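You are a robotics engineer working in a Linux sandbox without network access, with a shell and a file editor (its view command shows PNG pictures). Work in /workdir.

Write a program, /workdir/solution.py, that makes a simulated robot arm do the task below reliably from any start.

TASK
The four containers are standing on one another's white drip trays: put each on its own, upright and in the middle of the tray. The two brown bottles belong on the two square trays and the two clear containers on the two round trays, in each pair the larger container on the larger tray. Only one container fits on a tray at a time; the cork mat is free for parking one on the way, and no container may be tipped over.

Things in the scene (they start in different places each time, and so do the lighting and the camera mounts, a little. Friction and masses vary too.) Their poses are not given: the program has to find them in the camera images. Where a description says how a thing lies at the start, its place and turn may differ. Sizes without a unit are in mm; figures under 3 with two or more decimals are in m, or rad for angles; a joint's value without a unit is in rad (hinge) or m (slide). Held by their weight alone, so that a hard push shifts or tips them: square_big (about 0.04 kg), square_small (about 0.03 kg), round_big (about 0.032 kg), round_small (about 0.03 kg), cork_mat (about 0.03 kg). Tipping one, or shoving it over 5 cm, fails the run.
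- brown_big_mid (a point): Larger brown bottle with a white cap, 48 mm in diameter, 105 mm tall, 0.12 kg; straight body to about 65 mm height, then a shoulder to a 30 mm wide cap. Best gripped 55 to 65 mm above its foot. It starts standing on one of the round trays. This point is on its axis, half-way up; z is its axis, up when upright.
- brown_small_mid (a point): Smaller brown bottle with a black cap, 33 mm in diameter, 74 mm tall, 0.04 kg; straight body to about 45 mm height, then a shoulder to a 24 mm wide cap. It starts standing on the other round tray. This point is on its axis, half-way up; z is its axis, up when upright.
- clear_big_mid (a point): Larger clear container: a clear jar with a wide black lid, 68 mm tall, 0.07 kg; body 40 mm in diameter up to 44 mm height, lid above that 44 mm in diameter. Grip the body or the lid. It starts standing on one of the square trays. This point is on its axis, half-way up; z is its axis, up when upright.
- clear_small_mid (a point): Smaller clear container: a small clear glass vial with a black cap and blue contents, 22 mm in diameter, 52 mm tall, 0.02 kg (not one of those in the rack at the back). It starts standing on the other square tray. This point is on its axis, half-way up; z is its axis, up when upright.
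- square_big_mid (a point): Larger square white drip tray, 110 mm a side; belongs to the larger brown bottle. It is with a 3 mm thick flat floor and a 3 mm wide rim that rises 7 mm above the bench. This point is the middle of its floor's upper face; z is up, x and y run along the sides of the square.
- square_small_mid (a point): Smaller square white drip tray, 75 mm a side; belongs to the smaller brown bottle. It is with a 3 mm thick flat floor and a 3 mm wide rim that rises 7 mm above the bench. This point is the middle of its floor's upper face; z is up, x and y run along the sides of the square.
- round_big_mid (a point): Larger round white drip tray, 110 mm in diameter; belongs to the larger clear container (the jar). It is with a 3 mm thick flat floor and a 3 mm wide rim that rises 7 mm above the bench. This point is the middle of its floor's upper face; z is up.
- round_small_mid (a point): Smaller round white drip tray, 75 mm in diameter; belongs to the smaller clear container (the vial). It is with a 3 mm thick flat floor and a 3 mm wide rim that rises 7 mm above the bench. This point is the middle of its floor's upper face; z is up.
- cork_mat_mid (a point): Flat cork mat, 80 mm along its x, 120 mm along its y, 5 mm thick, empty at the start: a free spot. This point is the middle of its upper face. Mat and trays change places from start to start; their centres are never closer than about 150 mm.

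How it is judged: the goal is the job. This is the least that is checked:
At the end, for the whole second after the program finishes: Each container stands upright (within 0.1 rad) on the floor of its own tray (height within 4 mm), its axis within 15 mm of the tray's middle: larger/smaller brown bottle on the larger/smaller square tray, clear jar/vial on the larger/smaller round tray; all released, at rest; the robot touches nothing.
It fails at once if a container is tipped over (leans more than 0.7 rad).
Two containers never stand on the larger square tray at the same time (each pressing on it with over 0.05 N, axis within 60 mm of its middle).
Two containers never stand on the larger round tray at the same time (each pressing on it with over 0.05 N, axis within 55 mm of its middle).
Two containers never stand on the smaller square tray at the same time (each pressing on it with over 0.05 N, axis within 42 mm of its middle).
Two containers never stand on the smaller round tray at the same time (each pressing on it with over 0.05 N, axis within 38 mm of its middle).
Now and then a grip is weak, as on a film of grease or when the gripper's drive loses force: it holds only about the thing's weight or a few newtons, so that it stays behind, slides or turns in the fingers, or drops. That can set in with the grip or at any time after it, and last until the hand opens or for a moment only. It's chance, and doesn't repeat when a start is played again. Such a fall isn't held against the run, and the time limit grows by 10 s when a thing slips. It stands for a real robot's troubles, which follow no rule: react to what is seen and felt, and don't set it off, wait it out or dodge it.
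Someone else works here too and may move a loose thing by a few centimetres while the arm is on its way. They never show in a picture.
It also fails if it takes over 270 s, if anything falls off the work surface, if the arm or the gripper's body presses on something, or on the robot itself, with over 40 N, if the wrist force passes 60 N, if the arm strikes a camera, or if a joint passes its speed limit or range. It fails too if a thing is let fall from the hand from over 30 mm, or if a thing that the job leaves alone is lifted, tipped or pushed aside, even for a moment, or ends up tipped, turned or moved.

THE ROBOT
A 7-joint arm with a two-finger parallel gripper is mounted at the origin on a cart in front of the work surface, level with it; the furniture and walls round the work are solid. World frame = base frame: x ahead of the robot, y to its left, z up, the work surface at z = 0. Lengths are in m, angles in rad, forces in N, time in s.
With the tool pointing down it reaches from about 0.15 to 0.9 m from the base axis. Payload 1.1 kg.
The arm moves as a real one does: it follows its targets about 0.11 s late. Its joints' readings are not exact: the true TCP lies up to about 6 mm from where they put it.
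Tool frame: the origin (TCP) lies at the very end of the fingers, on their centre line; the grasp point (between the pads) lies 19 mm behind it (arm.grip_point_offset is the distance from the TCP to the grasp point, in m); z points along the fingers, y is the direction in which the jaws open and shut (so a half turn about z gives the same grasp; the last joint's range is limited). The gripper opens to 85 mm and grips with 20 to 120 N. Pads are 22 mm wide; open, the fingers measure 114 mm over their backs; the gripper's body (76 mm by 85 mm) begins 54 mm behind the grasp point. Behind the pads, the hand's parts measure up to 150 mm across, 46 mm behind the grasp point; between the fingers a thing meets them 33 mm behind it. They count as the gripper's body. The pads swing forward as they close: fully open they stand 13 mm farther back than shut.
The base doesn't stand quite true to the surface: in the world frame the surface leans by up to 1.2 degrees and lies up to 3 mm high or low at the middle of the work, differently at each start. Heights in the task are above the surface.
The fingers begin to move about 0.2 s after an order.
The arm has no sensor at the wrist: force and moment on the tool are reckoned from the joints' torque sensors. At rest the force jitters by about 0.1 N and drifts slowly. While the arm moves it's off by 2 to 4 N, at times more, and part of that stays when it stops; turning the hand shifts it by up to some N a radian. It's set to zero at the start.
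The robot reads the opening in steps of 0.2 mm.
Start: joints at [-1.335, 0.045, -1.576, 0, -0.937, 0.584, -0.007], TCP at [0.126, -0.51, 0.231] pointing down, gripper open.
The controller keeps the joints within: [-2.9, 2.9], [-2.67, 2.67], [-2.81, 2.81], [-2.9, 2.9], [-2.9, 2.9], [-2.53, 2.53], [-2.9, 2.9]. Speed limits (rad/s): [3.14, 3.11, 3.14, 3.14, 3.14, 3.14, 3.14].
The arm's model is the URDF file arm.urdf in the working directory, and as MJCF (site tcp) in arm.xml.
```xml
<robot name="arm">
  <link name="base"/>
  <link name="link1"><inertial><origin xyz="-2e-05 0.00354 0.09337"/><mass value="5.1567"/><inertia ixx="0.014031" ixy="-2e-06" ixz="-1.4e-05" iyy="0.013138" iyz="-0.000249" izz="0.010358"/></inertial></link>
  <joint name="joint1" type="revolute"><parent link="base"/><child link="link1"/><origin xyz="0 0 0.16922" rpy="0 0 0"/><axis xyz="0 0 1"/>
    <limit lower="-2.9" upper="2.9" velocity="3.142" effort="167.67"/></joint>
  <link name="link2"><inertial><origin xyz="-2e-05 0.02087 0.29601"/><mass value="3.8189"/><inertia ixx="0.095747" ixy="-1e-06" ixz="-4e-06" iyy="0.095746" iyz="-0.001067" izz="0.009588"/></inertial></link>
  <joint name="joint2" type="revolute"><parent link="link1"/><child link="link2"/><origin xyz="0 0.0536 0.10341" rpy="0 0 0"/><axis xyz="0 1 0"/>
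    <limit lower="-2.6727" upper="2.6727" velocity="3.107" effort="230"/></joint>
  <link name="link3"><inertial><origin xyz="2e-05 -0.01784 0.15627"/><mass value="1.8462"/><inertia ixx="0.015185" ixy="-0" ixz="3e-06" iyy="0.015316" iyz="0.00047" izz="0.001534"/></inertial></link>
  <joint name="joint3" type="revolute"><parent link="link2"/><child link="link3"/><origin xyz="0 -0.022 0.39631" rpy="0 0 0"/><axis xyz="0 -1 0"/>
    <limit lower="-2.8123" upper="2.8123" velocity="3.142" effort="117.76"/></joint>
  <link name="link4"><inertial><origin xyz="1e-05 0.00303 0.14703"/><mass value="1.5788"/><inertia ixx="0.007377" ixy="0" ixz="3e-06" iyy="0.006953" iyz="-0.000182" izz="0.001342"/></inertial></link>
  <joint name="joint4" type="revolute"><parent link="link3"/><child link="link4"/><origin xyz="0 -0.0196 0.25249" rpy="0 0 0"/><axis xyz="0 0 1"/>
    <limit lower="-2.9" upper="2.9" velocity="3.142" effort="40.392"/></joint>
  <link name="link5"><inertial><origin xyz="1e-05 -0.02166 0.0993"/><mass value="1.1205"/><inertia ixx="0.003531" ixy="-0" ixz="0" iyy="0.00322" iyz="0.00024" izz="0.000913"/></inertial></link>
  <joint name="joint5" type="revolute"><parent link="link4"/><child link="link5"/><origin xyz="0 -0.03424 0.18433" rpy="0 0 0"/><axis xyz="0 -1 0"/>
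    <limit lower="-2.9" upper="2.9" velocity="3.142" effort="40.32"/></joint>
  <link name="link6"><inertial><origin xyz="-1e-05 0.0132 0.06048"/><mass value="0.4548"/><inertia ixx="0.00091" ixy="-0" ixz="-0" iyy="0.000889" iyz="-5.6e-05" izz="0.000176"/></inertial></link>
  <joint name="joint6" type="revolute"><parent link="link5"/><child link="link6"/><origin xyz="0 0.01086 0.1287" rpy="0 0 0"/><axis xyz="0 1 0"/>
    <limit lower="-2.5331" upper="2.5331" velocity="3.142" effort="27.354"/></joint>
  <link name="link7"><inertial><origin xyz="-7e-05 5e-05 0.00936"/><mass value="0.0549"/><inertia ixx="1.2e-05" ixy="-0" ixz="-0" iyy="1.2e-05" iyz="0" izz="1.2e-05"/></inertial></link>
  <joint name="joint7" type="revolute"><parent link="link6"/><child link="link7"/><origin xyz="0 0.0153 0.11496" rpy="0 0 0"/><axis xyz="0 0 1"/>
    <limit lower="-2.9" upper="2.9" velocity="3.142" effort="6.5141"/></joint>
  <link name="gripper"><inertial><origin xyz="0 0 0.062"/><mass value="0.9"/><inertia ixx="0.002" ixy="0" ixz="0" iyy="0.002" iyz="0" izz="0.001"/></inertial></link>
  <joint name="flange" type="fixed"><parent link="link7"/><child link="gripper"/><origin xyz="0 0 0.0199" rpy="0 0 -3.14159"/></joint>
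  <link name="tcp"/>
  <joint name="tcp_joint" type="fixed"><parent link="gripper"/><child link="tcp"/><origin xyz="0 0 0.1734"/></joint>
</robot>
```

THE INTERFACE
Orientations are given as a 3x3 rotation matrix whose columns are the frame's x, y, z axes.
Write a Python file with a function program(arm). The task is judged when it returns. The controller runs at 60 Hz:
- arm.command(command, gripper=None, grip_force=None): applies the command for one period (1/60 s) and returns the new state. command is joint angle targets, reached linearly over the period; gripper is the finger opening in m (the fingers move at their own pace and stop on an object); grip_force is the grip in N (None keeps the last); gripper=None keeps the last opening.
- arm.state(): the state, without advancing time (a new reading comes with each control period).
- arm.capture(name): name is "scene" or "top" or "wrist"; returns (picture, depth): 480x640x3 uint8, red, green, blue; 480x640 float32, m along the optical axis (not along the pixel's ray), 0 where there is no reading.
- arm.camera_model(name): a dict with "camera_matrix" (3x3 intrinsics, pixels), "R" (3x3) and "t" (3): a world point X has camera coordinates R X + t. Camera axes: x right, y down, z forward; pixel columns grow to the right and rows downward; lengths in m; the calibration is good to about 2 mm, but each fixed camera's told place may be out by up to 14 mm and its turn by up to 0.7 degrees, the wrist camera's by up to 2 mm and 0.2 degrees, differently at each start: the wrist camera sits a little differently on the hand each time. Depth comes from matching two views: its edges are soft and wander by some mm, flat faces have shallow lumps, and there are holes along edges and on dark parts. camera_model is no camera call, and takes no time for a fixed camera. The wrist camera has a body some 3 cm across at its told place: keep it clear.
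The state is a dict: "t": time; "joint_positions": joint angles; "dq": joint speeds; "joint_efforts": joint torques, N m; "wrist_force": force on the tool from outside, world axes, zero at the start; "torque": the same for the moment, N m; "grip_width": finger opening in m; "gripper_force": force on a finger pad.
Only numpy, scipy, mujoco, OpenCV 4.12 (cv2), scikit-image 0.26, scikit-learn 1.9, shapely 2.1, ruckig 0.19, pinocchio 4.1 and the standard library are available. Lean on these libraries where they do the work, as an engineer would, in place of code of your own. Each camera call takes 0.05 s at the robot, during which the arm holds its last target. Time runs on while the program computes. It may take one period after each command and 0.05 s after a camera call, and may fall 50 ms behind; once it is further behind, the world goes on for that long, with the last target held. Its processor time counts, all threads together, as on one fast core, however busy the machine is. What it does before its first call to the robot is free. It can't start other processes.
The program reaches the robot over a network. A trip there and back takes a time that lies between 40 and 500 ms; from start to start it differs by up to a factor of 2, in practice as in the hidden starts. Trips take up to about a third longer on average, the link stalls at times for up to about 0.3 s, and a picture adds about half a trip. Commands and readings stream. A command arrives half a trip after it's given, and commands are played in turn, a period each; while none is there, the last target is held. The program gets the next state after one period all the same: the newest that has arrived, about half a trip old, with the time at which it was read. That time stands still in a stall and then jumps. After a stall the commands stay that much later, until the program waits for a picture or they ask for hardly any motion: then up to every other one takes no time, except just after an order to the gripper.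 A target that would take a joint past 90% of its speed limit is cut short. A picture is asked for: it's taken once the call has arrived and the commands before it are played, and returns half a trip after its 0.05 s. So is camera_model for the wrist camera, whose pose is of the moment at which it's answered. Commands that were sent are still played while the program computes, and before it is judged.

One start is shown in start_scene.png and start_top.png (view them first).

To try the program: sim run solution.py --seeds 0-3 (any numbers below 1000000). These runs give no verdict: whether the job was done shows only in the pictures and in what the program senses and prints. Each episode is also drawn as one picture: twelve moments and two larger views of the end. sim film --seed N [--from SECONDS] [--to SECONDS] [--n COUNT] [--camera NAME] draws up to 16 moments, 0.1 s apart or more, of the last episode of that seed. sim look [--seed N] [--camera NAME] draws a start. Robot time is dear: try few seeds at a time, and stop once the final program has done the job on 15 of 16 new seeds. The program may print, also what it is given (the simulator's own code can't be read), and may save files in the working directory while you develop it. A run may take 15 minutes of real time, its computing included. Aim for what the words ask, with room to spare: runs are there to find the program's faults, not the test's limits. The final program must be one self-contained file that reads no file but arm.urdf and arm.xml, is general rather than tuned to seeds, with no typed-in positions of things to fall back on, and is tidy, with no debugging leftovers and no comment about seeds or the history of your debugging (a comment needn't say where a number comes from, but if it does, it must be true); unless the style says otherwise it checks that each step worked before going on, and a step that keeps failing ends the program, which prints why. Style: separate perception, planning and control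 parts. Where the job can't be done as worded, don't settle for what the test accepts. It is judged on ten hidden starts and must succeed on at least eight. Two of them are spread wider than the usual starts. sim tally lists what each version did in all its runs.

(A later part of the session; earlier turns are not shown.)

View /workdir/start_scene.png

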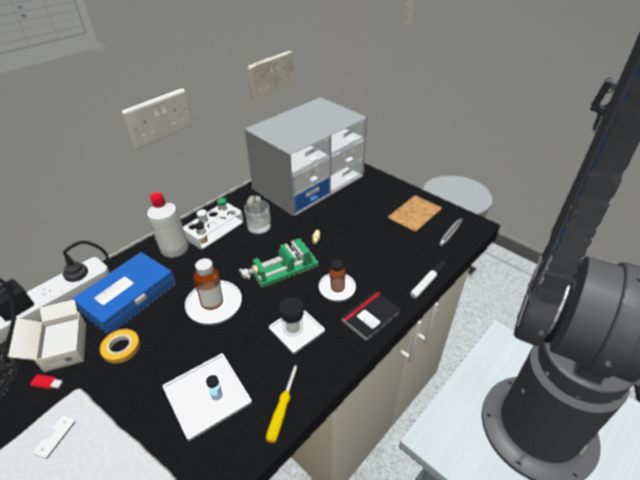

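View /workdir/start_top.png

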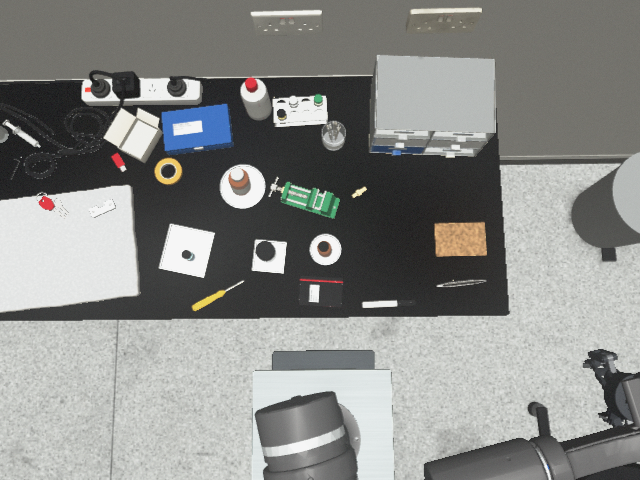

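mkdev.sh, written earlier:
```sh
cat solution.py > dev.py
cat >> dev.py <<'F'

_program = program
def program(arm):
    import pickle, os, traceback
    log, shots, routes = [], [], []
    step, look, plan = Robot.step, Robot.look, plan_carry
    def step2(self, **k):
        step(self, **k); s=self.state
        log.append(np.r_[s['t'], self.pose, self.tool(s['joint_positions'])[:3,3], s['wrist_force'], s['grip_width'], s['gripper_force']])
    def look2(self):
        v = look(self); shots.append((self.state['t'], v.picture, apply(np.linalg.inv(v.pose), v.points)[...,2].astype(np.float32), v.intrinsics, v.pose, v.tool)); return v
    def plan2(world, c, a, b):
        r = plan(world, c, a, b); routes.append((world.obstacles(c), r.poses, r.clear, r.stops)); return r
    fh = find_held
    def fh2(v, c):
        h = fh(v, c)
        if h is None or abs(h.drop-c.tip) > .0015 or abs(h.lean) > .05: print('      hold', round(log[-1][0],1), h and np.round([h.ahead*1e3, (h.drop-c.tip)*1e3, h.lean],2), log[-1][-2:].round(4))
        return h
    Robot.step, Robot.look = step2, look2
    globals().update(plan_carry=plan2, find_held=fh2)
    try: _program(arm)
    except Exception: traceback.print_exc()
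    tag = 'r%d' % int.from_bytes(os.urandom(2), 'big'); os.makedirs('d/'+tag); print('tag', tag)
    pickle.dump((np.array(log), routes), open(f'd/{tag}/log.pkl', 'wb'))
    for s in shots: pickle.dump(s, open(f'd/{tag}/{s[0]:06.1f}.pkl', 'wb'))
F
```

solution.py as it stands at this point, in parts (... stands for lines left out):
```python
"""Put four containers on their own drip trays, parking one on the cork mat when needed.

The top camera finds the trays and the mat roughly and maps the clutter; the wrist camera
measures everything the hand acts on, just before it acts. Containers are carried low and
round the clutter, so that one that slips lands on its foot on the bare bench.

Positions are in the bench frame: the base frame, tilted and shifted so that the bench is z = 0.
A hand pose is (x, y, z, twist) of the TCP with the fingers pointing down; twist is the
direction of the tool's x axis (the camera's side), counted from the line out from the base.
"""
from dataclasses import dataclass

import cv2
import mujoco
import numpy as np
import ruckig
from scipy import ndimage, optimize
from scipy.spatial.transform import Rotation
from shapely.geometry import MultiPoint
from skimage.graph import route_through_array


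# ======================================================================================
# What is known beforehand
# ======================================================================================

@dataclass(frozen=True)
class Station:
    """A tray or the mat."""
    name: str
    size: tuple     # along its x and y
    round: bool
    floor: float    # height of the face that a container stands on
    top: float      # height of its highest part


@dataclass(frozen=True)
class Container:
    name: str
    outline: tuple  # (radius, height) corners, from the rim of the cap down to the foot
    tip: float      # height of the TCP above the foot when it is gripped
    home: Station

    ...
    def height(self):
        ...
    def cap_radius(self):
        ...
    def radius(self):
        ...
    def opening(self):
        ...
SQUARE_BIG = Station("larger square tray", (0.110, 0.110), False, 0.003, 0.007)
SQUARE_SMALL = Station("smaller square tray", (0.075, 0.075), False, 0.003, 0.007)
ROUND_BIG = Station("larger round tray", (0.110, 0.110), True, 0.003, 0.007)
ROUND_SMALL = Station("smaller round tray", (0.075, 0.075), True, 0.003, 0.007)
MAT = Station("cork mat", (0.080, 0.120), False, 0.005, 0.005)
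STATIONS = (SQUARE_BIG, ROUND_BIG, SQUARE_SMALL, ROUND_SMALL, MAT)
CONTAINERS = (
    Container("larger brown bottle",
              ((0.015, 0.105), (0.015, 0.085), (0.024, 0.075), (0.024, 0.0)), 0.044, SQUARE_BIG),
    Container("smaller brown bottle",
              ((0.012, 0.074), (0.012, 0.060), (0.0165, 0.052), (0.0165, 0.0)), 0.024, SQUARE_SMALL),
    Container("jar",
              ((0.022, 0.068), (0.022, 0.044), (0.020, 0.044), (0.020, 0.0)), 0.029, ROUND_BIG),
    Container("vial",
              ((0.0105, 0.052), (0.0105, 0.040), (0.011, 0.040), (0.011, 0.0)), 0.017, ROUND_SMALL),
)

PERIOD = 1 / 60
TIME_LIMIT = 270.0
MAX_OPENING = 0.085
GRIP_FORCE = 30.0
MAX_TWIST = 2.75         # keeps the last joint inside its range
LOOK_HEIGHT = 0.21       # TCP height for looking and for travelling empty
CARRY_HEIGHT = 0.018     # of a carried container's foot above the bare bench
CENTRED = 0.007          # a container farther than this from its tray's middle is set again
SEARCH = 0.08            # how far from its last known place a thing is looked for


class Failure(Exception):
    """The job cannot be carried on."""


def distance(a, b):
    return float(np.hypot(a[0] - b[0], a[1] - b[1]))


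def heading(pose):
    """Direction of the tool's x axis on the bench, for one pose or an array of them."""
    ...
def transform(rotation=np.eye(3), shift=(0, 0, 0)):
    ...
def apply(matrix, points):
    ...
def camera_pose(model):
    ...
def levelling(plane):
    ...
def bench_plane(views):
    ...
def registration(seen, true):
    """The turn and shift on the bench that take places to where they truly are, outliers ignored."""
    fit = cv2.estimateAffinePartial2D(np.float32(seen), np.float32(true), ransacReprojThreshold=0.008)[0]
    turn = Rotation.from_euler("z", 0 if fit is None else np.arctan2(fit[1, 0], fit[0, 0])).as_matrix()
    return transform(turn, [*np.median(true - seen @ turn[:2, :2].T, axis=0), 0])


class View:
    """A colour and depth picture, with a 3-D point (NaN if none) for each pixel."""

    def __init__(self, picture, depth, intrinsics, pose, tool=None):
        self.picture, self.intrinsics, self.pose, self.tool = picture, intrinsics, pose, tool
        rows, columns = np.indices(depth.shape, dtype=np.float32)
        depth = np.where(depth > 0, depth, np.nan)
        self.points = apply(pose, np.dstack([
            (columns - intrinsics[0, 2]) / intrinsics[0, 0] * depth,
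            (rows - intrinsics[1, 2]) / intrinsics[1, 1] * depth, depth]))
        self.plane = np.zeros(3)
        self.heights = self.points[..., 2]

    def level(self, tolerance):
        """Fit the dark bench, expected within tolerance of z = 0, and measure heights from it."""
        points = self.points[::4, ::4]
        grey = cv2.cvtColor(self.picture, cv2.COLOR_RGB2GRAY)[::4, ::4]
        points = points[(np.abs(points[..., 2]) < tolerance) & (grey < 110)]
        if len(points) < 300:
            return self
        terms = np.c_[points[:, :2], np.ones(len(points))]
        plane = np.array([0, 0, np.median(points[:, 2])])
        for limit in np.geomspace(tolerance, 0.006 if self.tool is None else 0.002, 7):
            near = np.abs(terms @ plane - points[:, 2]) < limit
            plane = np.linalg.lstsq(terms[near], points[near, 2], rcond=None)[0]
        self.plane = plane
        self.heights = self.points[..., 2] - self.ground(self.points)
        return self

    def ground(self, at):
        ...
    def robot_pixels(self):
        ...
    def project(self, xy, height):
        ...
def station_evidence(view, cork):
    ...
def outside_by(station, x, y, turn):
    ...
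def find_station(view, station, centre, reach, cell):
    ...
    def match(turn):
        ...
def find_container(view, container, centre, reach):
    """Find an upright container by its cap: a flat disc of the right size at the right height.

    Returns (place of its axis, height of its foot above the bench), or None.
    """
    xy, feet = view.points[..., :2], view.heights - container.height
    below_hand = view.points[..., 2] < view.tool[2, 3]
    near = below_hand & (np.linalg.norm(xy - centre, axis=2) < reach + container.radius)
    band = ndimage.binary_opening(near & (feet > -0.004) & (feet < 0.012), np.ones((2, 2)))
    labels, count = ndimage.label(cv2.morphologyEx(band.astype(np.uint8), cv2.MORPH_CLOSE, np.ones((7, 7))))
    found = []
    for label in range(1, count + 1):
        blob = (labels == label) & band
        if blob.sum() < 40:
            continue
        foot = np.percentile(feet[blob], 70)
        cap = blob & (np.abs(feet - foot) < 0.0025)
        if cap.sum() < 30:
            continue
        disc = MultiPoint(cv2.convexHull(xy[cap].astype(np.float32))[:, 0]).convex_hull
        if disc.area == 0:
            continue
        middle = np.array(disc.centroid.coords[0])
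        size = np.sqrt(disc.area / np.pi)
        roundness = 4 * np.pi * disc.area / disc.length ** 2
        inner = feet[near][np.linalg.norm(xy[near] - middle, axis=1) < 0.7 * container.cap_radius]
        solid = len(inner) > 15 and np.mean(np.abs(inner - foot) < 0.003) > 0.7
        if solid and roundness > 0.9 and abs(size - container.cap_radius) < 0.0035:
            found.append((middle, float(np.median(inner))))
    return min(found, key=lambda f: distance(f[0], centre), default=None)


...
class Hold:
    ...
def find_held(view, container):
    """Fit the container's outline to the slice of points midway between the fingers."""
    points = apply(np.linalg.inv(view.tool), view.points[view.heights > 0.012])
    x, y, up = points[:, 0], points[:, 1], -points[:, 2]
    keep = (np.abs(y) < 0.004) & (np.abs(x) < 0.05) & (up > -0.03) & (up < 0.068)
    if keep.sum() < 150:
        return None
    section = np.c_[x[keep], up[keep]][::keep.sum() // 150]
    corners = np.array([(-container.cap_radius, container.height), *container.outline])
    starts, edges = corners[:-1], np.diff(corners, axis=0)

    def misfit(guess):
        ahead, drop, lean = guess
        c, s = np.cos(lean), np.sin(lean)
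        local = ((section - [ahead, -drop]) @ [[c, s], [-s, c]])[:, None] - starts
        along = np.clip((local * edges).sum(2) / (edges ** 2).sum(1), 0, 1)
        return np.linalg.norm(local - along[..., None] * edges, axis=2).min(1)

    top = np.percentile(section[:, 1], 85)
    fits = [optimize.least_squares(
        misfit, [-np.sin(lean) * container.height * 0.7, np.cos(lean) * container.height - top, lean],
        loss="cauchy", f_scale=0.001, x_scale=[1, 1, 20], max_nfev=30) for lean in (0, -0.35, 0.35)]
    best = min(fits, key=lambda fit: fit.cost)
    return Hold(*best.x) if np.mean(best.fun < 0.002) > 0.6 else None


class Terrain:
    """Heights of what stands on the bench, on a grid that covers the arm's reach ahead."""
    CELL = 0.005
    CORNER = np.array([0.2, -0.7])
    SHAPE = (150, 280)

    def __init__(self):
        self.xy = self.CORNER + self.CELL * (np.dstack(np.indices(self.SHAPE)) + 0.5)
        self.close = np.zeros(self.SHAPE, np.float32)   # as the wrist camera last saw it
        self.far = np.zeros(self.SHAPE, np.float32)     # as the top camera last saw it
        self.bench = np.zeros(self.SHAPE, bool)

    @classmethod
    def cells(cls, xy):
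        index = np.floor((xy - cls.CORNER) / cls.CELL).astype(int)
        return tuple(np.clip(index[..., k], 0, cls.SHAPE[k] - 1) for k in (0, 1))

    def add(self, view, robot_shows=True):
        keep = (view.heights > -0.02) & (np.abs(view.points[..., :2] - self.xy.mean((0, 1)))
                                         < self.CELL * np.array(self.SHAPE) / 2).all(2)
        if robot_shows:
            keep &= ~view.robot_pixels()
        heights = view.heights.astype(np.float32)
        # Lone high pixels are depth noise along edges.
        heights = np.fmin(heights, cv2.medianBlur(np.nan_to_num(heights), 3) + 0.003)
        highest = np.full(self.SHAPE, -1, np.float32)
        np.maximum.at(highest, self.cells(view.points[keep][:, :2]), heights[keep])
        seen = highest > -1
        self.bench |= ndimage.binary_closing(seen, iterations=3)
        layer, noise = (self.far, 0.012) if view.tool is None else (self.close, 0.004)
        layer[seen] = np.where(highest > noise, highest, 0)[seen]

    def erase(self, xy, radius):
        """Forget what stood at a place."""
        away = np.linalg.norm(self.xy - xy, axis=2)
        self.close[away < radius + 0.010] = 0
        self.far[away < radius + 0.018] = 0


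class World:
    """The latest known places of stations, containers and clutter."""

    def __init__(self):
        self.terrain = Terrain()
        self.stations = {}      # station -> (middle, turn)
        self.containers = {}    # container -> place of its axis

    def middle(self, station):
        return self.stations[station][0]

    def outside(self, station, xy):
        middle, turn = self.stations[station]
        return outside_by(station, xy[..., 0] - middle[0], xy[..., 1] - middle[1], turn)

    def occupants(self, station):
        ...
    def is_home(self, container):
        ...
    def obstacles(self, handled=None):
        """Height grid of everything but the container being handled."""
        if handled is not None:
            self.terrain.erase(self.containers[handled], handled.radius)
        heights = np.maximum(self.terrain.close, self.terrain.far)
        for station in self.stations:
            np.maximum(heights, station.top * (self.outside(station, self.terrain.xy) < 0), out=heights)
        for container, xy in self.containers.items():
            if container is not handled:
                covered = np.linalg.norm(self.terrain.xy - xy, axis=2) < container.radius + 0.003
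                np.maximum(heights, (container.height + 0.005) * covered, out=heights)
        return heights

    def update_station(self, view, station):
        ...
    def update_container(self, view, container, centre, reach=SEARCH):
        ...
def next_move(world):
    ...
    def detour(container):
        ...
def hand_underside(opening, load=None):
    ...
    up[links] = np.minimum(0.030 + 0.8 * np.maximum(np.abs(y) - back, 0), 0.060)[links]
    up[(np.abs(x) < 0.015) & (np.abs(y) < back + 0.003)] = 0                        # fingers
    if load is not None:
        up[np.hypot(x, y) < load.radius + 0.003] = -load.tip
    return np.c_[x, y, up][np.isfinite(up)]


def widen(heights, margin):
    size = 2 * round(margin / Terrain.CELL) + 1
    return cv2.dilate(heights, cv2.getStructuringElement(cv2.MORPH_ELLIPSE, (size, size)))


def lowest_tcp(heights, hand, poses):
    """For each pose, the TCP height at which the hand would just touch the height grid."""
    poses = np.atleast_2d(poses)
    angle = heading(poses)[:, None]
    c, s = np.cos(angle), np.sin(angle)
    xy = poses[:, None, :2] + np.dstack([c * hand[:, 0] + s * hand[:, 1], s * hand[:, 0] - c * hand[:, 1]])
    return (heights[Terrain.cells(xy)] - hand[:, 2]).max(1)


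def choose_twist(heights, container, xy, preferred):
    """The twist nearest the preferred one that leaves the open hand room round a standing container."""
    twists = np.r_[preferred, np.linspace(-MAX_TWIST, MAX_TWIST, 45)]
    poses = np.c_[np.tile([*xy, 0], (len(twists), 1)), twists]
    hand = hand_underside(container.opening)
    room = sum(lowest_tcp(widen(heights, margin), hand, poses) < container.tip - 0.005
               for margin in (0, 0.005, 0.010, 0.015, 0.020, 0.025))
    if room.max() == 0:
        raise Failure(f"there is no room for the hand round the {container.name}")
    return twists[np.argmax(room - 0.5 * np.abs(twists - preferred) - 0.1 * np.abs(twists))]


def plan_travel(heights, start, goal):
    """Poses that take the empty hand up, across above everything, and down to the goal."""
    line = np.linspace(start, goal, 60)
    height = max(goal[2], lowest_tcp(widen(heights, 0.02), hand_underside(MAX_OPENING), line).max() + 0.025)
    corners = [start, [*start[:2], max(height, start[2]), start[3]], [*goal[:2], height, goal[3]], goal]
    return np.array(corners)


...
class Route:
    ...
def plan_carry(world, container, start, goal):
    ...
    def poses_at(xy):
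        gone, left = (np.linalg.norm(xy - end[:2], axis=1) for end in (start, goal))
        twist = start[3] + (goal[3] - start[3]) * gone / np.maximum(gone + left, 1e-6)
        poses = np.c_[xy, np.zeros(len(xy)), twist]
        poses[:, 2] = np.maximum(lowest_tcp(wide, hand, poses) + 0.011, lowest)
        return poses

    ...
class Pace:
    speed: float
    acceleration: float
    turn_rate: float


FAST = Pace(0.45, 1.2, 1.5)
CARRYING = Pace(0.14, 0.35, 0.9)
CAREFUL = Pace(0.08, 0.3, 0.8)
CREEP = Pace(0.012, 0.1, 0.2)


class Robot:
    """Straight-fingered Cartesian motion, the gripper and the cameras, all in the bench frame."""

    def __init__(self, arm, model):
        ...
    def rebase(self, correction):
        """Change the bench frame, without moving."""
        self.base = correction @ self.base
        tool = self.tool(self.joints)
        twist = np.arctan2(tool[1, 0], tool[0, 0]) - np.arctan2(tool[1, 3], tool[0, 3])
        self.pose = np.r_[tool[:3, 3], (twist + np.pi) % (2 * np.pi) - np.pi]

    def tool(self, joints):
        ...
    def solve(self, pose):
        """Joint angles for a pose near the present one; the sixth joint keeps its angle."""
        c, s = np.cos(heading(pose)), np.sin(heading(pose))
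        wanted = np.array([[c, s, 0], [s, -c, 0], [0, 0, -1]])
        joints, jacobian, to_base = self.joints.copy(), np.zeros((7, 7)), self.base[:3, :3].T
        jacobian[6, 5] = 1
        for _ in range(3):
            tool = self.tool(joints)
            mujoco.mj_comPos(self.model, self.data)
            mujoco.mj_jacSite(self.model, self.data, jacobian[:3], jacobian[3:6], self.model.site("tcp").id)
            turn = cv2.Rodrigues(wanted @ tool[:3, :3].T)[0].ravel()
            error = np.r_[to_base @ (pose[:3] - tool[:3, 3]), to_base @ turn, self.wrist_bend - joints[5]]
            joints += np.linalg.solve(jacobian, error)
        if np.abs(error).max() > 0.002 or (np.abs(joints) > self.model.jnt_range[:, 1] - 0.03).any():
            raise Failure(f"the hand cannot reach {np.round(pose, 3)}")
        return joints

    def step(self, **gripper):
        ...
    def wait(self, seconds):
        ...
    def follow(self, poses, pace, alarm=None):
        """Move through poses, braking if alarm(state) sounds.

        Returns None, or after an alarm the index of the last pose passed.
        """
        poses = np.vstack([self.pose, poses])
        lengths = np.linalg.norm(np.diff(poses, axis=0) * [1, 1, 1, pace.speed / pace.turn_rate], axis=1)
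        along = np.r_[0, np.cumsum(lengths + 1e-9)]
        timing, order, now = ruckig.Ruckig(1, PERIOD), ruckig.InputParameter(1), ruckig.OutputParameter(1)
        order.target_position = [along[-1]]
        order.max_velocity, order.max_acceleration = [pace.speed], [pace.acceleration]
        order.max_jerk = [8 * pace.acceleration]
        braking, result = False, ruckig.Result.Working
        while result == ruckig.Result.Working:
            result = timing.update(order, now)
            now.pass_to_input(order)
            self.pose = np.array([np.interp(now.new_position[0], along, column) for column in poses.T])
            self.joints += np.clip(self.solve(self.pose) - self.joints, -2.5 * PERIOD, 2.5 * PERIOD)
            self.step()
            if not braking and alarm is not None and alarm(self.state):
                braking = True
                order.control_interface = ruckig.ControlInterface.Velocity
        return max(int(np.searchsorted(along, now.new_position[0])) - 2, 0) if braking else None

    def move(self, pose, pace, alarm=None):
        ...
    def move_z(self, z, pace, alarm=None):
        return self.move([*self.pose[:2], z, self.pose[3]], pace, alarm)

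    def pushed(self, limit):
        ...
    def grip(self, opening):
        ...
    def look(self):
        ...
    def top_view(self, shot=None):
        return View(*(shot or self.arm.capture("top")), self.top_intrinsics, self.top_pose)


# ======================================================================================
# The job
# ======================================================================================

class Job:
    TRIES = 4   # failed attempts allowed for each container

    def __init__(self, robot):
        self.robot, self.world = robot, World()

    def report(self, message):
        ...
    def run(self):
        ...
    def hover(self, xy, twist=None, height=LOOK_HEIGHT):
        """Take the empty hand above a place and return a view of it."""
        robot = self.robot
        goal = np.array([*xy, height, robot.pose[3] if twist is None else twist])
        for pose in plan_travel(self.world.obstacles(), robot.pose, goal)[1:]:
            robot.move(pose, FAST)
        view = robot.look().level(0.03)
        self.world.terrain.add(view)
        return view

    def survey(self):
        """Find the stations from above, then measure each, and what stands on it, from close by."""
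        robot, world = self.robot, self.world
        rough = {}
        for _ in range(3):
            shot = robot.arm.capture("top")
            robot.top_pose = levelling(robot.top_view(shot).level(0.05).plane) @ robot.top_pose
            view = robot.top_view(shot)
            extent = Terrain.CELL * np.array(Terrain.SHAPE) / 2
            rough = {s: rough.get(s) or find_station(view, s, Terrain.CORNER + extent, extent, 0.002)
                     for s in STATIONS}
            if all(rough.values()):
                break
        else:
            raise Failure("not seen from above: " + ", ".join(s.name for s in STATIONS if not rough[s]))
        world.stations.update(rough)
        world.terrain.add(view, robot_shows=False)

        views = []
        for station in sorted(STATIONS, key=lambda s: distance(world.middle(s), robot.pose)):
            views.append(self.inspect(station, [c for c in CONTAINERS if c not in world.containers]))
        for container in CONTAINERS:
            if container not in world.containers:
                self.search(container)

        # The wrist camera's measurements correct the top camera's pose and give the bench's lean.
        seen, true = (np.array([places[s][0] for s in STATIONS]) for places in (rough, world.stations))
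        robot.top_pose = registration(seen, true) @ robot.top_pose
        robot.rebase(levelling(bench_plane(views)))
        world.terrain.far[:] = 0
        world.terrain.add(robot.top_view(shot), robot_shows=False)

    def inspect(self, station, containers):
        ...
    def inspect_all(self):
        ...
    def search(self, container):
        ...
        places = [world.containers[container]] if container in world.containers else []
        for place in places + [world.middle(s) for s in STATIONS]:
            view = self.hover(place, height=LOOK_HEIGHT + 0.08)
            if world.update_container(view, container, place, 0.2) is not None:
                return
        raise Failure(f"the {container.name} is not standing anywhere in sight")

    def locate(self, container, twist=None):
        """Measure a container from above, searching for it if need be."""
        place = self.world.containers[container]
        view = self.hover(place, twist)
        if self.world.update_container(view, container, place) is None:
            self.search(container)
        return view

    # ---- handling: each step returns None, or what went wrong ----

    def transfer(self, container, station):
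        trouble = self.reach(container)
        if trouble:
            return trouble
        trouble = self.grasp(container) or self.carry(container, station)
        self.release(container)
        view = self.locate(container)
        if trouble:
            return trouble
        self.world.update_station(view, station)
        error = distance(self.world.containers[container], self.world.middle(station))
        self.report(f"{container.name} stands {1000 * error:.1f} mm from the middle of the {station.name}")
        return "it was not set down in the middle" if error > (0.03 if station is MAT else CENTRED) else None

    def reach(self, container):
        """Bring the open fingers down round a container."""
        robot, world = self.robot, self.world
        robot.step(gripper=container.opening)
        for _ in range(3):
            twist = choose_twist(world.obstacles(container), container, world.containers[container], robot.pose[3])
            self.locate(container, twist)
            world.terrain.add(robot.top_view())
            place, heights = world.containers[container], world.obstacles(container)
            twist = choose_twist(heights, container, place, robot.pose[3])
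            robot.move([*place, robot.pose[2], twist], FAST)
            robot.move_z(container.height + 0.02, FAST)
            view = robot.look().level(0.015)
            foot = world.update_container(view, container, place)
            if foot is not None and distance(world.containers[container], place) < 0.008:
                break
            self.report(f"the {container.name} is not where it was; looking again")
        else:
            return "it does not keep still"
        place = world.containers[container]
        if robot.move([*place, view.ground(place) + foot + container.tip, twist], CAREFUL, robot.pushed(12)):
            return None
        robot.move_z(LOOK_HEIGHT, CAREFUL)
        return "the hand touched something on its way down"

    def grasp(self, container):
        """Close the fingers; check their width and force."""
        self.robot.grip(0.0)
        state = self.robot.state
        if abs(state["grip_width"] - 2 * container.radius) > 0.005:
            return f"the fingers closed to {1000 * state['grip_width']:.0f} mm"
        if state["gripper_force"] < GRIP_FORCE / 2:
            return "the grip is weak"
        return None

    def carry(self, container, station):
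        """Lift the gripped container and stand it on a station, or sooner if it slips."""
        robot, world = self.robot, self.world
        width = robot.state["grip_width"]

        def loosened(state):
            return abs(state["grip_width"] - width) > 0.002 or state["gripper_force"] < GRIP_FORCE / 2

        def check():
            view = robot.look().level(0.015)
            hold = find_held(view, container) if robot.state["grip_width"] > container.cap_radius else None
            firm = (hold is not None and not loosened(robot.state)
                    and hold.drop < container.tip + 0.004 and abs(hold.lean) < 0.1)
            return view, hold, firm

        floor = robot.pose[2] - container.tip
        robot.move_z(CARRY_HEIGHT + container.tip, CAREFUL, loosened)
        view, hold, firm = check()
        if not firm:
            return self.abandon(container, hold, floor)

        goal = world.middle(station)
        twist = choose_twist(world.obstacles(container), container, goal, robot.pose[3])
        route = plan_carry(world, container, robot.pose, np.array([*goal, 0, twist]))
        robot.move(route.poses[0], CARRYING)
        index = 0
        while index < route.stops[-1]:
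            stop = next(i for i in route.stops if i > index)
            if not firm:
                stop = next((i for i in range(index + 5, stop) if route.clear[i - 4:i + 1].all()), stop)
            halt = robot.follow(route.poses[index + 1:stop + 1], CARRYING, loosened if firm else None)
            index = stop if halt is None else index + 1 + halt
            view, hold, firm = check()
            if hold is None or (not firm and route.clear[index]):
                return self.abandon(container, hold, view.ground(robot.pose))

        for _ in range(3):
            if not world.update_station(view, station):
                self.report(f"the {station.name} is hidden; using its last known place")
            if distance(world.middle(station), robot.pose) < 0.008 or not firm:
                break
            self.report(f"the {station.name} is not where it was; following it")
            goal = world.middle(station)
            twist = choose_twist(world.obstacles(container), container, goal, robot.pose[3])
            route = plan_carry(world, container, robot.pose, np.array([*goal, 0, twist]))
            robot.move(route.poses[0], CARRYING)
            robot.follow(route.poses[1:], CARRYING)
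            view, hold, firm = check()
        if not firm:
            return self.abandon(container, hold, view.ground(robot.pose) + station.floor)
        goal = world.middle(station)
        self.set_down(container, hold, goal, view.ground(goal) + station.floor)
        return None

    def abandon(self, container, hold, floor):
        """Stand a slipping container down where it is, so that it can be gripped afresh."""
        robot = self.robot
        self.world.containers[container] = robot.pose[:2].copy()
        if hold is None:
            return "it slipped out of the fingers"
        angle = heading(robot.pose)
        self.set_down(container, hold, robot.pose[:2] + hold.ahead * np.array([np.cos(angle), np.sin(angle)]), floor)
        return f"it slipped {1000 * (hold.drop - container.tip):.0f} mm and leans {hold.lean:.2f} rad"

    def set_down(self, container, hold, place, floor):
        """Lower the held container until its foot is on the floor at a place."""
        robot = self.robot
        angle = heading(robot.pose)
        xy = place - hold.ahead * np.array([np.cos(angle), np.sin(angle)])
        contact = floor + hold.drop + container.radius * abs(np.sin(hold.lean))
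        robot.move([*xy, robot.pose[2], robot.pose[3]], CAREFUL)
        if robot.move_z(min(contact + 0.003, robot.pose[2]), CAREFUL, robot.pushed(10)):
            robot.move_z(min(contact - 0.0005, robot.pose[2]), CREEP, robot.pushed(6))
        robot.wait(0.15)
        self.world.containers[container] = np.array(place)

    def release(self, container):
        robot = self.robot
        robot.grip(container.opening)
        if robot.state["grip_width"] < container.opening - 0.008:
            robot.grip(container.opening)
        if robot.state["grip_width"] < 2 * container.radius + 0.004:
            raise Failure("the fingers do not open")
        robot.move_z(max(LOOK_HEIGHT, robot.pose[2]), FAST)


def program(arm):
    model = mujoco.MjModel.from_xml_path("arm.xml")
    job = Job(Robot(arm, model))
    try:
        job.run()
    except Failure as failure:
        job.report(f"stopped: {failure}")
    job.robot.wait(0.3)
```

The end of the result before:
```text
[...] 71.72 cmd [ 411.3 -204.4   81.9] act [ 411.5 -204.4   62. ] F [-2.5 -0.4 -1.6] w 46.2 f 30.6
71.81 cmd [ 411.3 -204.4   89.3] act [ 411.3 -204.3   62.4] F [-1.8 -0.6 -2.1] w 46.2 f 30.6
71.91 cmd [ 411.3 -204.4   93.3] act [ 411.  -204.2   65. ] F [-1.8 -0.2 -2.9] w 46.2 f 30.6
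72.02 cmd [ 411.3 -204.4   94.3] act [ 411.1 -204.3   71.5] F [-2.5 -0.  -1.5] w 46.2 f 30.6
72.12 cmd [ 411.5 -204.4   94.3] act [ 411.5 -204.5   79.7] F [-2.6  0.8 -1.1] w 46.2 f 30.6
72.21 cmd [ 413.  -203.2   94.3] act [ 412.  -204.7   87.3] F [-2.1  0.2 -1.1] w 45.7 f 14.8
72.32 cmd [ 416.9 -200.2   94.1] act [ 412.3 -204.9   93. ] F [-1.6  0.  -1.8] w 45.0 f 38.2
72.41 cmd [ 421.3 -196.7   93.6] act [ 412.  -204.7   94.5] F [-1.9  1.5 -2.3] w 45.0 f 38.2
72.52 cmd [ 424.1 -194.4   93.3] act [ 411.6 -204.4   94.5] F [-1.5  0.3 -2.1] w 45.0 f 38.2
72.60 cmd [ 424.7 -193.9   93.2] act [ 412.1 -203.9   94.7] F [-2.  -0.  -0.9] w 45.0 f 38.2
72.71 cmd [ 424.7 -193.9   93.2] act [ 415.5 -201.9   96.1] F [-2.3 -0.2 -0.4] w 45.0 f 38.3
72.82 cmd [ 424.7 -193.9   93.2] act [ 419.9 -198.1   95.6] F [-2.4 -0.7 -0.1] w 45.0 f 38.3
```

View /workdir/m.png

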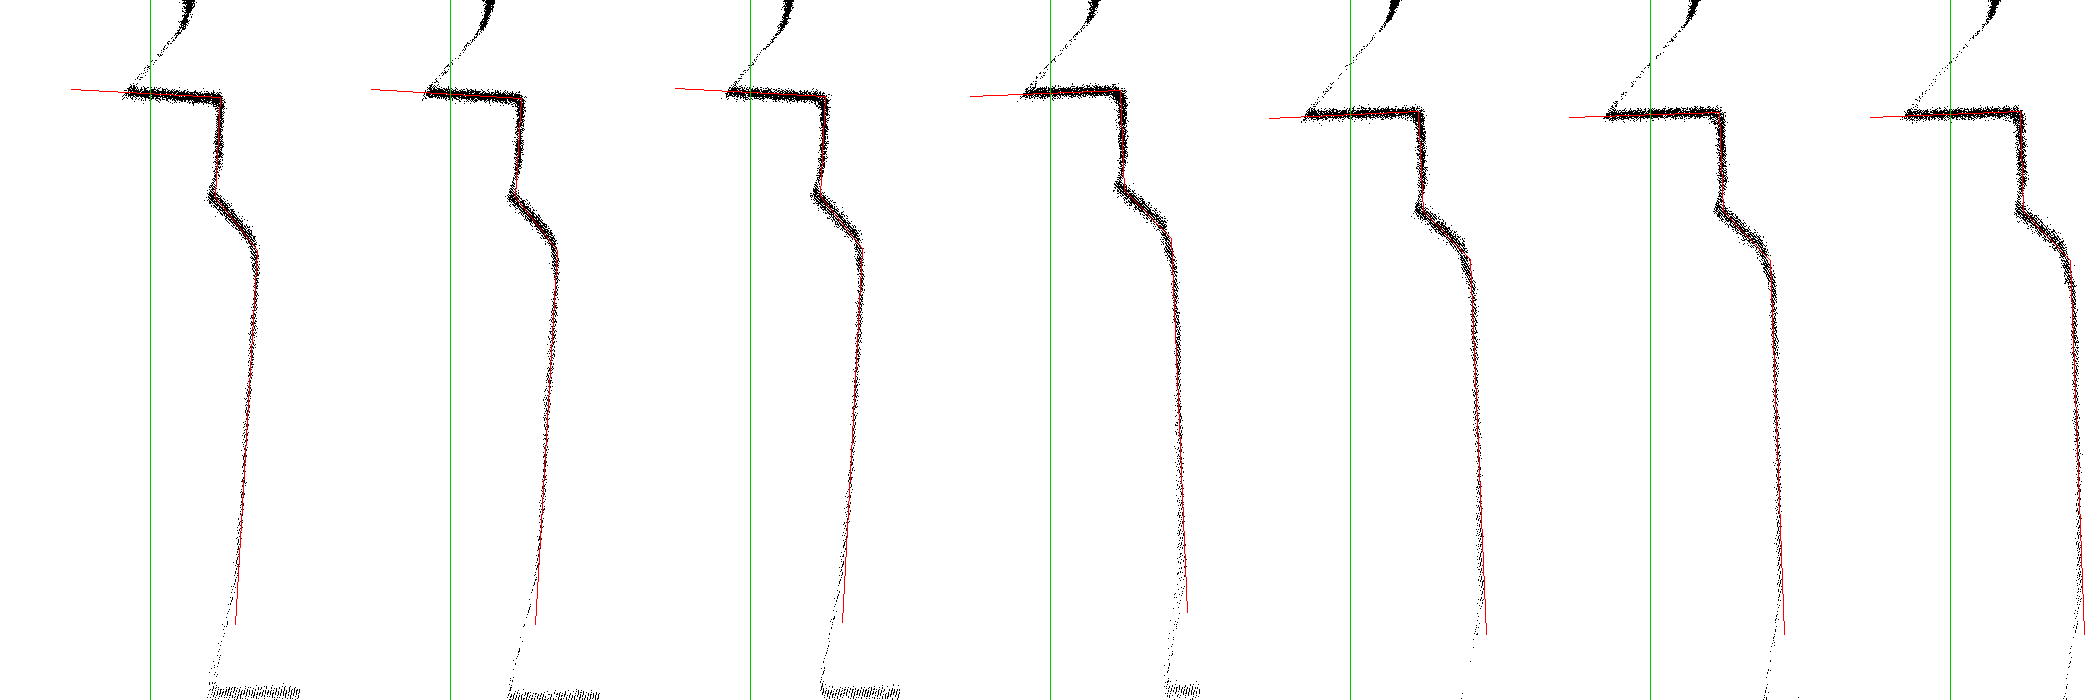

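```bash
cd /workdir; python - <<'E'
s=open('solution.py').read()
def rep(a,b):
    global s
    assert s.count(a)>=1,a
    s=s.replace(a,b)
def between(a,b,new):
    global s
    i=s.index(a);j=s.index(b,i);s=s[:i]+new+s[j:]
rep('''A hand pose is (x, y, z, twist) of the TCP with the fingers pointing down; twist is the
direction of the tool's x axis (the camera's side), counted from the line out from the base.
''','''A hand pose is (x, y, z, twist, pitch) of the TCP, fingers down. Twist is the direction of the
tool's x axis (the camera's side), counted from the line out from the base; pitch is a turn about
the line of the jaws, used only to set a leaning container down upright.
''')
rep('''def distance(a, b):''','''def pose_at(xy, z, twist, pitch=0.0):
    return np.array([xy[0], xy[1], z, twist, pitch])


def distance(a, b):''')
between("class View:","    def level(",'''def sharpen(depth, window, jump):
    """Assign each pixel of a blurred depth edge to the nearer or the farther side."""
    valid, kernel = depth > 0, np.ones((window, window))
    nearest = cv2.erode(cv2.medianBlur(np.where(valid, depth, 9).astype(np.float32), 3), kernel)
    farthest = cv2.dilate(cv2.medianBlur(depth, 3), kernel)
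    snapped = np.where(depth - nearest < farthest - depth, nearest, farthest)
    return np.where(valid & (farthest - nearest > jump), snapped, depth)


class View:
    """A colour and depth picture, with a 3-D point (NaN if none) for each pixel.

    pose is the camera's; tool is the hand's, for a wrist view, or None.
    """

    def __init__(self, picture, depth, intrinsics, pose, tool=None):
        self.picture, self.depth, self.intrinsics, self.pose, self.tool = picture, depth, intrinsics, pose, tool
        self.points = self.deproject(depth)
        self.plane = np.zeros(3)
        self.heights = self.points[..., 2]

    def deproject(self, depth):
        rows, columns = np.indices(depth.shape)
        depth = np.where(depth > 0, depth, np.nan)
        (fx, _, cx), (_, fy, cy) = self.intrinsics[:2]
        return apply(self.pose, np.dstack([(columns - cx) / fx * depth, (rows - cy) / fy * depth, depth]))

''')
between("        foot = np.percentile(feet[blob], 70)","        if disc.area == 0",'''        terms, levels = np.c_[xy[blob] - xy[blob].mean(0), np.ones(blob.sum())], feet[blob]
        foot = np.percentile(levels, 70)
        cap = np.abs(levels - foot) < 0.0025
        if cap.sum() < 30:
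            continue
        for _ in range(2):
            plane = np.linalg.lstsq(terms[cap], levels[cap], rcond=None)[0]
            cap = np.abs(levels - terms @ plane) < 0.002
        if cap.sum() < 30 or np.hypot(*plane[:2]) > 0.3:
            continue
        disc = MultiPoint(cv2.convexHull(xy[blob][cap].astype(np.float32))[:, 0]).convex_hull
''')
between("        self.close = np.zeros(self.SHAPE, np.float32)","\n    @classmethod",'''        self.heights = np.zeros(self.SHAPE, np.float32)
        self.seen_closely = np.zeros(self.SHAPE, bool)
        self.bench = np.zeros(self.SHAPE, bool)
''')
between("    def add(self, view","class World:",'''    def add(self, view, robot_shows=True):
        """Merge a view. Where the wrist camera has looked, the top camera only adds what is new."""
        close = view.tool is not None
        points = view.deproject(sharpen(view.depth, *((11, 0.012) if close else (7, 0.02))))
        heights = points[..., 2] - view.ground(points)
        on_grid = (points[..., :2] > self.CORNER) & (points[..., :2] < self.xy[-1, -1])
        keep = (heights > -0.02) & on_grid.all(2)
        if robot_shows:
            keep &= ~view.robot_pixels()
        highest = np.full(self.SHAPE, -1.0)
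        np.maximum.at(highest, self.cells(points[keep][:, :2]), heights[keep])
        seen = highest > -1
        self.bench |= ndimage.binary_closing(seen, iterations=3)
        if close:
            self.seen_closely |= seen
        else:
            seen &= ~self.seen_closely | (highest > widen(self.heights, 0.02) + 0.02)
        self.heights[seen] = np.where(highest > (0.004 if close else 0.012), highest, 0)[seen]

    def forget_distant(self):
        self.heights[~self.seen_closely] = 0

    def erase(self, xy, radius):
        """Forget what stood at a place."""
        self.heights[np.linalg.norm(self.xy - xy, axis=2) < radius + 0.013] = 0


def widen(heights, margin):
    size = 2 * round(margin / Terrain.CELL) + 1
    return cv2.dilate(heights, cv2.getStructuringElement(cv2.MORPH_ELLIPSE, (size, size)))


''')
i=s.rindex("def widen(");j=s.index("def lowest_tcp");s=s[:i]+s[j:]
rep("np.maximum(self.terrain.close, self.terrain.far)","self.terrain.heights.copy()")
rep("world.terrain.far[:] = 0","world.terrain.forget_distant()")
between("def choose_twist","def plan_travel",'''def choose_twist(heights, container, xy, preferred):
    """A twist near the preferred one that leaves the open hand most room round a standing container.

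    Returns (twist, whether the hand fits there at all).
    """
    twists = np.r_[preferred, np.linspace(-MAX_TWIST, MAX_TWIST, 45)]
    poses = np.array([pose_at(xy, 0, twist) for twist in twists])
    hand = hand_underside(container.opening)
    room = sum(lowest_tcp(widen(heights, margin), hand, poses) < container.tip - 0.005
               for margin in (0, 0.005, 0.010, 0.015, 0.020, 0.025))
    best = np.argmax(room - 0.2 * np.abs(twists - preferred) - 0.15 * np.abs(twists) - 2 * (room == 0))
    return twists[best], room[best] > 0


''')
between("    corners = [start, [*start","@dataclass\nclass Route",'''    return [pose_at(start, max(height, start[2]), start[3]), pose_at(goal, height, goal[3]), goal]


''')
rep("        poses = np.c_[xy, np.zeros(len(xy)), twist]","        poses = np.c_[xy, np.zeros(len(xy)), twist, np.zeros(len(xy))]")
rep("(twist + np.pi) % (2 * np.pi) - np.pi]","(twist + np.pi) % (2 * np.pi) - np.pi, 0.0]")
rep("[s, -c, 0], [0, 0, -1]])","[s, -c, 0], [0, 0, -1]]) @ cv2.Rodrigues(np.array([0, pose[4], 0]))[0]")
rep("""        lengths = np.linalg.norm(np.diff(poses, axis=0) * [1, 1, 1, pace.speed / pace.turn_rate], axis=1)
""","""        lever = pace.speed / pace.turn_rate
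        lengths = np.linalg.norm(np.diff(poses, axis=0) * [1, 1, 1, lever, 2 * lever], axis=1)
""")
rep("return self.move([*self.pose[:2], z, self.pose[3]], pace, alarm)","return self.move(pose_at(self.pose, z, *self.pose[3:]), pace, alarm)")
rep("goal = np.array([*xy, height, robot.pose[3] if twist is None else twist])","goal = pose_at(xy, height, robot.pose[3] if twist is None else twist)")
rep("robot.pose, goal)[1:]:","robot.pose, goal):")
rep("CARRYING = Pace(0.14, 0.35, 0.9)","CARRYING = Pace(0.11, 0.25, 0.8)")
rep("CAREFUL = Pace(0.08, 0.3, 0.8)","CAREFUL = Pace(0.07, 0.2, 0.6)")
between("    def locate(self","def program(arm)",'''    def locate(self, container, twist=None):
        """Measure a container and the stations next to it from above, searching for it if need be."""
        world = self.world
        place = world.containers[container]
        view = self.hover(place, twist)
        for station in STATIONS:
            if world.outside(station, place) < 0.03:
                world.update_station(view, station)
        if world.update_container(view, container, place) is None:
            self.search(container)

    # ---- handling: each step returns None, or what went wrong ----

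    def transfer(self, container, station):
        trouble = self.reach(container)
        if trouble:
            return trouble
        trouble = self.grasp(container) or self.carry(container, station)
        self.release(container)
        self.locate(container)
        if trouble:
            return trouble
        error = distance(self.world.containers[container], self.world.middle(station))
        self.report(f"{container.name} stands {1000 * error:.1f} mm from the middle of the {station.name}")
        return "it was not set down in the middle" if error > (0.03 if station is MAT else CENTRED) else None

    def twist_at(self, container, place):
        return choose_twist(self.world.obstacles(container), container, place, self.robot.pose[3])

    def reach(self, container):
        """Bring the open fingers down round a container."""
        robot, world = self.robot, self.world
        robot.step(gripper=container.opening)
        for _ in range(3):
            self.locate(container, self.twist_at(container, world.containers[container])[0])
            world.terrain.add(robot.top_view())
            place = world.containers[container]
            twist, fits = self.twist_at(container, place)
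            if not fits:
                return "there is no room for the hand round it"
            robot.move(pose_at(place, robot.pose[2], twist), FAST)
            robot.move_z(container.height + 0.02, FAST)
            view = robot.look().level(0.015)
            foot = world.update_container(view, container, place)
            if foot is not None and distance(world.containers[container], place) < 0.008:
                break
            self.report(f"the {container.name} is not where it was; looking again")
        else:
            return "it does not keep still"
        place = world.containers[container]
        if robot.move(pose_at(place, view.ground(place) + foot + container.tip, twist), CAREFUL, robot.pushed(10)):
            robot.wait(0.15)
            return None
        robot.move_z(LOOK_HEIGHT, CAREFUL)
        return "the hand touched something on its way down"

    def grasp(self, container):
        """Close the fingers; check their width and force."""
        self.robot.grip(0.0)
        state = self.robot.state
        if abs(state["grip_width"] - 2 * container.radius) > 0.005:
            return f"the fingers closed to {1000 * state['grip_width']:.0f} mm"
        if state["gripper_force"] < GRIP_FORCE / 2:
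            return "the grip is weak"
        return None

    def carry(self, container, station):
        """Lift the gripped container and stand it on a station, or sooner if it slips."""
        robot, world = self.robot, self.world
        load = Load(robot, container)
        floor = robot.pose[2] - container.tip
        robot.move_z(CARRY_HEIGHT + container.tip, CAREFUL, load.loosened)
        load.check()
        if not load.firm:
            return self.abandon(load, floor)

        for _ in range(4):
            goal = world.middle(station)
            twist, fits = self.twist_at(container, goal)
            if not fits:
                self.abandon(load, floor)
                return f"there is no room for the hand on the {station.name}"
            if not self.haul(load, plan_carry(world, container, robot.pose, pose_at(goal, 0, twist))):
                return self.abandon(load, load.view.ground(robot.pose))
            if not world.update_station(load.view, station):
                self.report(f"the {station.name} is hidden; using its last known place")
            floor = load.view.ground(robot.pose) + station.floor
            if not load.firm or distance(world.middle(station), robot.pose) < 0.015:
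                break
            self.report(f"the {station.name} is not where it was; following it")
        self.set_down(load, world.middle(station), floor)
        return None

    def haul(self, load, route):
        """Follow a route, checking the hold on the way.

        Returns False if it is cut short: the container is lost, or is slipping and now over bare bench.
        """
        robot, index = self.robot, -1
        while index < route.stops[-1]:
            stop = next(i for i in route.stops if i > index)
            if not load.firm:
                stop = next((i for i in range(index + 5, stop) if route.clear[i - 4:i + 1].all()), stop)
            poses = route.poses[index + 1:stop + 1] + [0, 0, max(load.sunk, 0), 0, 0]
            if poses[0, 2] > robot.pose[2] + 0.003:
                robot.move_z(poses[0, 2], CARRYING)
            halt = robot.follow(poses, CARRYING, load.loosened if load.firm else None)
            index = stop if halt is None else index + 1 + halt
            load.check()
            if load.hold is None or (not load.firm and route.clear[index]):
                return False
        return True

    def abandon(self, load, floor):
        """Stand the container down where it is, so that it can be gripped afresh."""
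        here = self.robot.pose[:2].copy()
        self.world.containers[load.container] = here
        if load.hold is None:
            return "it slipped out of the fingers"
        self.set_down(load, here, floor)
        return f"the grip loosened (it sank {1000 * load.sunk:.0f} mm and leans {load.hold.lean:.2f} rad)"

    def set_down(self, load, place, floor):
        """Lower the held container, upright, until its foot is on the floor at a place."""
        robot = self.robot
        contact = setting_pose(load.container, load.hold, place, floor, robot.pose[3])
        robot.move(pose_at(contact, max(robot.pose[2], contact[2] + 0.003), *contact[3:]), CAREFUL)
        if robot.move_z(contact[2] + 0.003, CAREFUL, robot.pushed(10)):
            robot.move_z(contact[2] - 0.0005, CREEP, robot.pushed(6))
        robot.wait(0.15)
        self.world.containers[load.container] = np.array(place)

    def release(self, container):
        robot = self.robot
        robot.grip(container.opening)
        if robot.state["grip_width"] < container.opening - 0.008:
            robot.grip(container.opening)
        if robot.state["grip_width"] < 2 * container.radius + 0.004:
            raise Failure("the fingers do not open")
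        robot.move_z(max(LOOK_HEIGHT, robot.pose[2]), RETREAT)


''')
rep("CARRYING = Pace","RETREAT = Pace(0.25, 0.5, 1.5)\nCARRYING = Pace")
rep('''@dataclass
class Route:''','''def setting_pose(container, hold, place, floor, twist):
    """The pose in which a held container stands, as upright as the hand can make it, at a place."""
    pitch = np.clip(hold.lean, -MAX_PITCH, MAX_PITCH)
    ahead = hold.ahead * np.cos(pitch) + hold.drop * np.sin(pitch)
    drop = hold.drop * np.cos(pitch) - hold.ahead * np.sin(pitch) + container.radius * abs(np.sin(hold.lean - pitch))
    angle = heading(pose_at(place, 0, twist))
    return pose_at(place - ahead * np.array([np.cos(angle), np.sin(angle)]), floor + drop, twist, pitch)


@dataclass
class Route:''')
rep("LOOK_HEIGHT = 0.21 ","MAX_PITCH = 0.35\nLOOK_HEIGHT = 0.21 ")
rep('''class Job:''','''class Load:
    """Watches the container in the hand, by the fingers' readings and by the wrist camera."""

    def __init__(self, robot, container):
        self.robot, self.container = robot, container
        self.width = robot.state["grip_width"]
        self.view, self.hold, self.firm = None, None, True

    @property
    def sunk(self):
        return self.hold.drop - self.container.tip

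    def loosened(self, state):
        return abs(state["grip_width"] - self.width) > 0.002 or state["gripper_force"] < GRIP_FORCE / 2

    def check(self):
        self.view = self.robot.look().level(0.015)
        state = self.robot.state
        empty = state["grip_width"] < self.container.cap_radius
        self.hold = None if empty else find_held(self.view, self.container)
        self.firm = (self.hold is not None and not self.loosened(state)
                     and self.sunk < 0.004 and abs(self.hold.lean) < 0.15)


class Job:''')
open('solution.py','w').write(s)
E
sed -i "s/s\['t'\], self.pose,/s['t'], self.pose[:4],/; s/abs(h.lean) > .05/abs(h.lean) > .09/" mkdev.sh
cat >> mkdev.sh <<'E'
sed -i "s/^    tag = 'r/    L=np.array(log); k=(L[1:,12]<15)\&(L[:-1,12]>=15)\&(np.arange(len(L)-1)>0); print('force dips', [round(L[i,0],1) for i in np.where(k)[0] if L[min(i+40,len(L)-1),11]<L[i,11]+.01])\n&/" dev.py
E
sh mkdev.sh; sim run dev.py --seeds 2,3,5,7
```

```text
seed 2: ran (119.16 s, 3.7 s of it while the program computed)
  peaks (forces smoothed over 0.04 s; joint_speed as a share of its limit): {'wrist_N': 17.44, 'joint_speed': 0.46}
  printed:
      12.6 s  vial -> cork mat
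      28.5 s  vial stands 2.4 mm from the middle of the cork mat
      28.5 s  larger brown bottle -> larger square tray
      45.0 s  larger brown bottle stands 6.6 mm from the middle of the larger square tray
      45.0 s  jar -> larger round tray
      63.8 s  jar stands 1.9 mm from the middle of the larger round tray
      63.8 s  smaller brown bottle -> smaller square tray
      84.9 s  smaller brown bottle stands 5.1 mm from the middle of the smaller square tray
      84.9 s  vial -> smaller round tray
     110.8 s  vial stands 0.9 mm from the middle of the smaller round tray
     117.1 s  done: every container stands in the middle of its own tray
    force dips []
    tag r4842
seed 3: ran (130.38 s, 3.0 s of it while the program computed)
  peaks (forces smoothed over 0.04 s; joint_speed as a share of its limit): {'wrist_N': 16.37, 'joint_speed': 0.46}
  printed:
      11.9 s  larger brown bottle -> cork mat
      38.2 s  larger brown bottle stands 8.0 mm from the middle of the cork mat
      38.2 s  jar -> larger round tray
      59.2 s  jar stands 1.5 mm from the middle of the larger round tray
      59.2 s  larger brown bottle -> larger square tray
      80.8 s  larger brown bottle stands 4.8 mm from the middle of the larger square tray
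      80.8 s  vial -> cork mat
      93.3 s  vial: there is no room for the hand on the cork mat
      93.3 s  vial -> cork mat
     105.3 s  vial: there is no room for the hand on the cork mat
     105.3 s  vial -> cork mat
     116.9 s  vial: there is no room for the hand on the cork mat
     116.9 s  vial -> cork mat
     128.4 s  vial: there is no room for the hand on the cork mat
     128.4 s  stopped: moving the vial keeps failing: there is no room for the hand on the cork mat
    force dips [np.float64(122.6)]
    tag r57640
seed 5: ran (164.07 s, 4.62 s of it while the program computed)
  peaks (forces smoothed over 0.04 s; joint_speed as a share of its limit): {'wrist_N': 16.88, 'joint_speed': 0.37}
  printed:
      10.5 s  larger brown bottle -> cork mat
      33.1 s  larger brown bottle stands 4.4 mm from the middle of the cork mat
      33.1 s  jar -> larger round tray
      58.9 s  jar stands 1.9 mm from the middle of the larger round tray
      58.9 s  larger brown bottle -> larger square tray
      76.1 s  larger brown bottle stands 7.6 mm from the middle of the larger square tray
      76.1 s  larger brown bottle: it was not set down in the middle
      76.1 s  larger brown bottle -> larger square tray
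      90.5 s  larger brown bottle stands 6.5 mm from the middle of the larger square tray
      90.5 s  smaller brown bottle -> cork mat
     113.0 s  smaller brown bottle stands 4.8 mm from the middle of the cork mat
     113.0 s  vial -> smaller round tray
     129.4 s  vial stands 1.4 mm from the middle of the smaller round tray
     129.4 s  smaller brown bottle -> smaller square tray
     154.9 s  smaller brown bottle stands 5.7 mm from the middle of the smaller square tray
     162.1 s  done: every container stands in the middle of its own tray
    force dips []
    tag r13475
seed 7: ran (215.36 s, 6.12 s of it while the program computed)
  peaks (forces smoothed over 0.04 s; joint_speed as a share of its limit): {'wrist_N': 17.6, 'joint_speed': 0.41}
  printed:
      13.2 s  vial -> cork mat
      37.1 s  vial stands 1.1 mm from the middle of the cork mat
      37.1 s  larger brown bottle -> larger square tray
      58.8 s  larger brown bottle stands 10.4 mm from the middle of the larger square tray
      58.8 s  larger brown bottle: it was not set down in the middle
      58.8 s  larger brown bottle -> larger square tray
      77.2 s  larger brown bottle stands 4.1 mm from the middle of the larger square tray
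      77.2 s  jar -> larger round tray
      87.2 s  jar: the grip is weak
      87.2 s  jar -> larger round tray
     106.1 s  jar stands 1.5 mm from the middle of the larger round tray
     106.1 s  smaller brown bottle -> smaller square tray
     131.3 s  smaller brown bottle stands 7.5 mm from the middle of the smaller square tray
     131.3 s  smaller brown bottle: it was not set down in the middle
     131.3 s  smaller brown bottle -> smaller square tray
     147.1 s  smaller brown bottle stands 7.9 mm from the middle of the smaller square tray
     147.1 s  smaller brown bottle: it was not set down in the middle
     147.1 s  smaller brown bottle -> smaller square tray
     163.0 s  smaller brown bottle stands 6.4 mm from the middle of the smaller square tray
     163.0 s  vial -> smaller round tray
     181.4 s  vial stands 1.7 mm from the middle of the smaller round tray
     188.7 s  larger brown bottle -> larger square tray
     206.1 s  larger brown bottle stands 3.2 mm from the middle of the larger square tray
     213.3 s  done: every container stands in the middle of its own tray
    force dips [np.float64(66.9), np.float64(84.2)]
    tag r14188
seed 2 drawn, picture: /workdir/pics/film_9_2.png
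seed 3 drawn, picture: /workdir/pics/film_9_3.png
seed 5 drawn, picture: /workdir/pics/film_9_5.png
seed 7 drawn, picture: /workdir/pics/film_9_7.png
4 run
```

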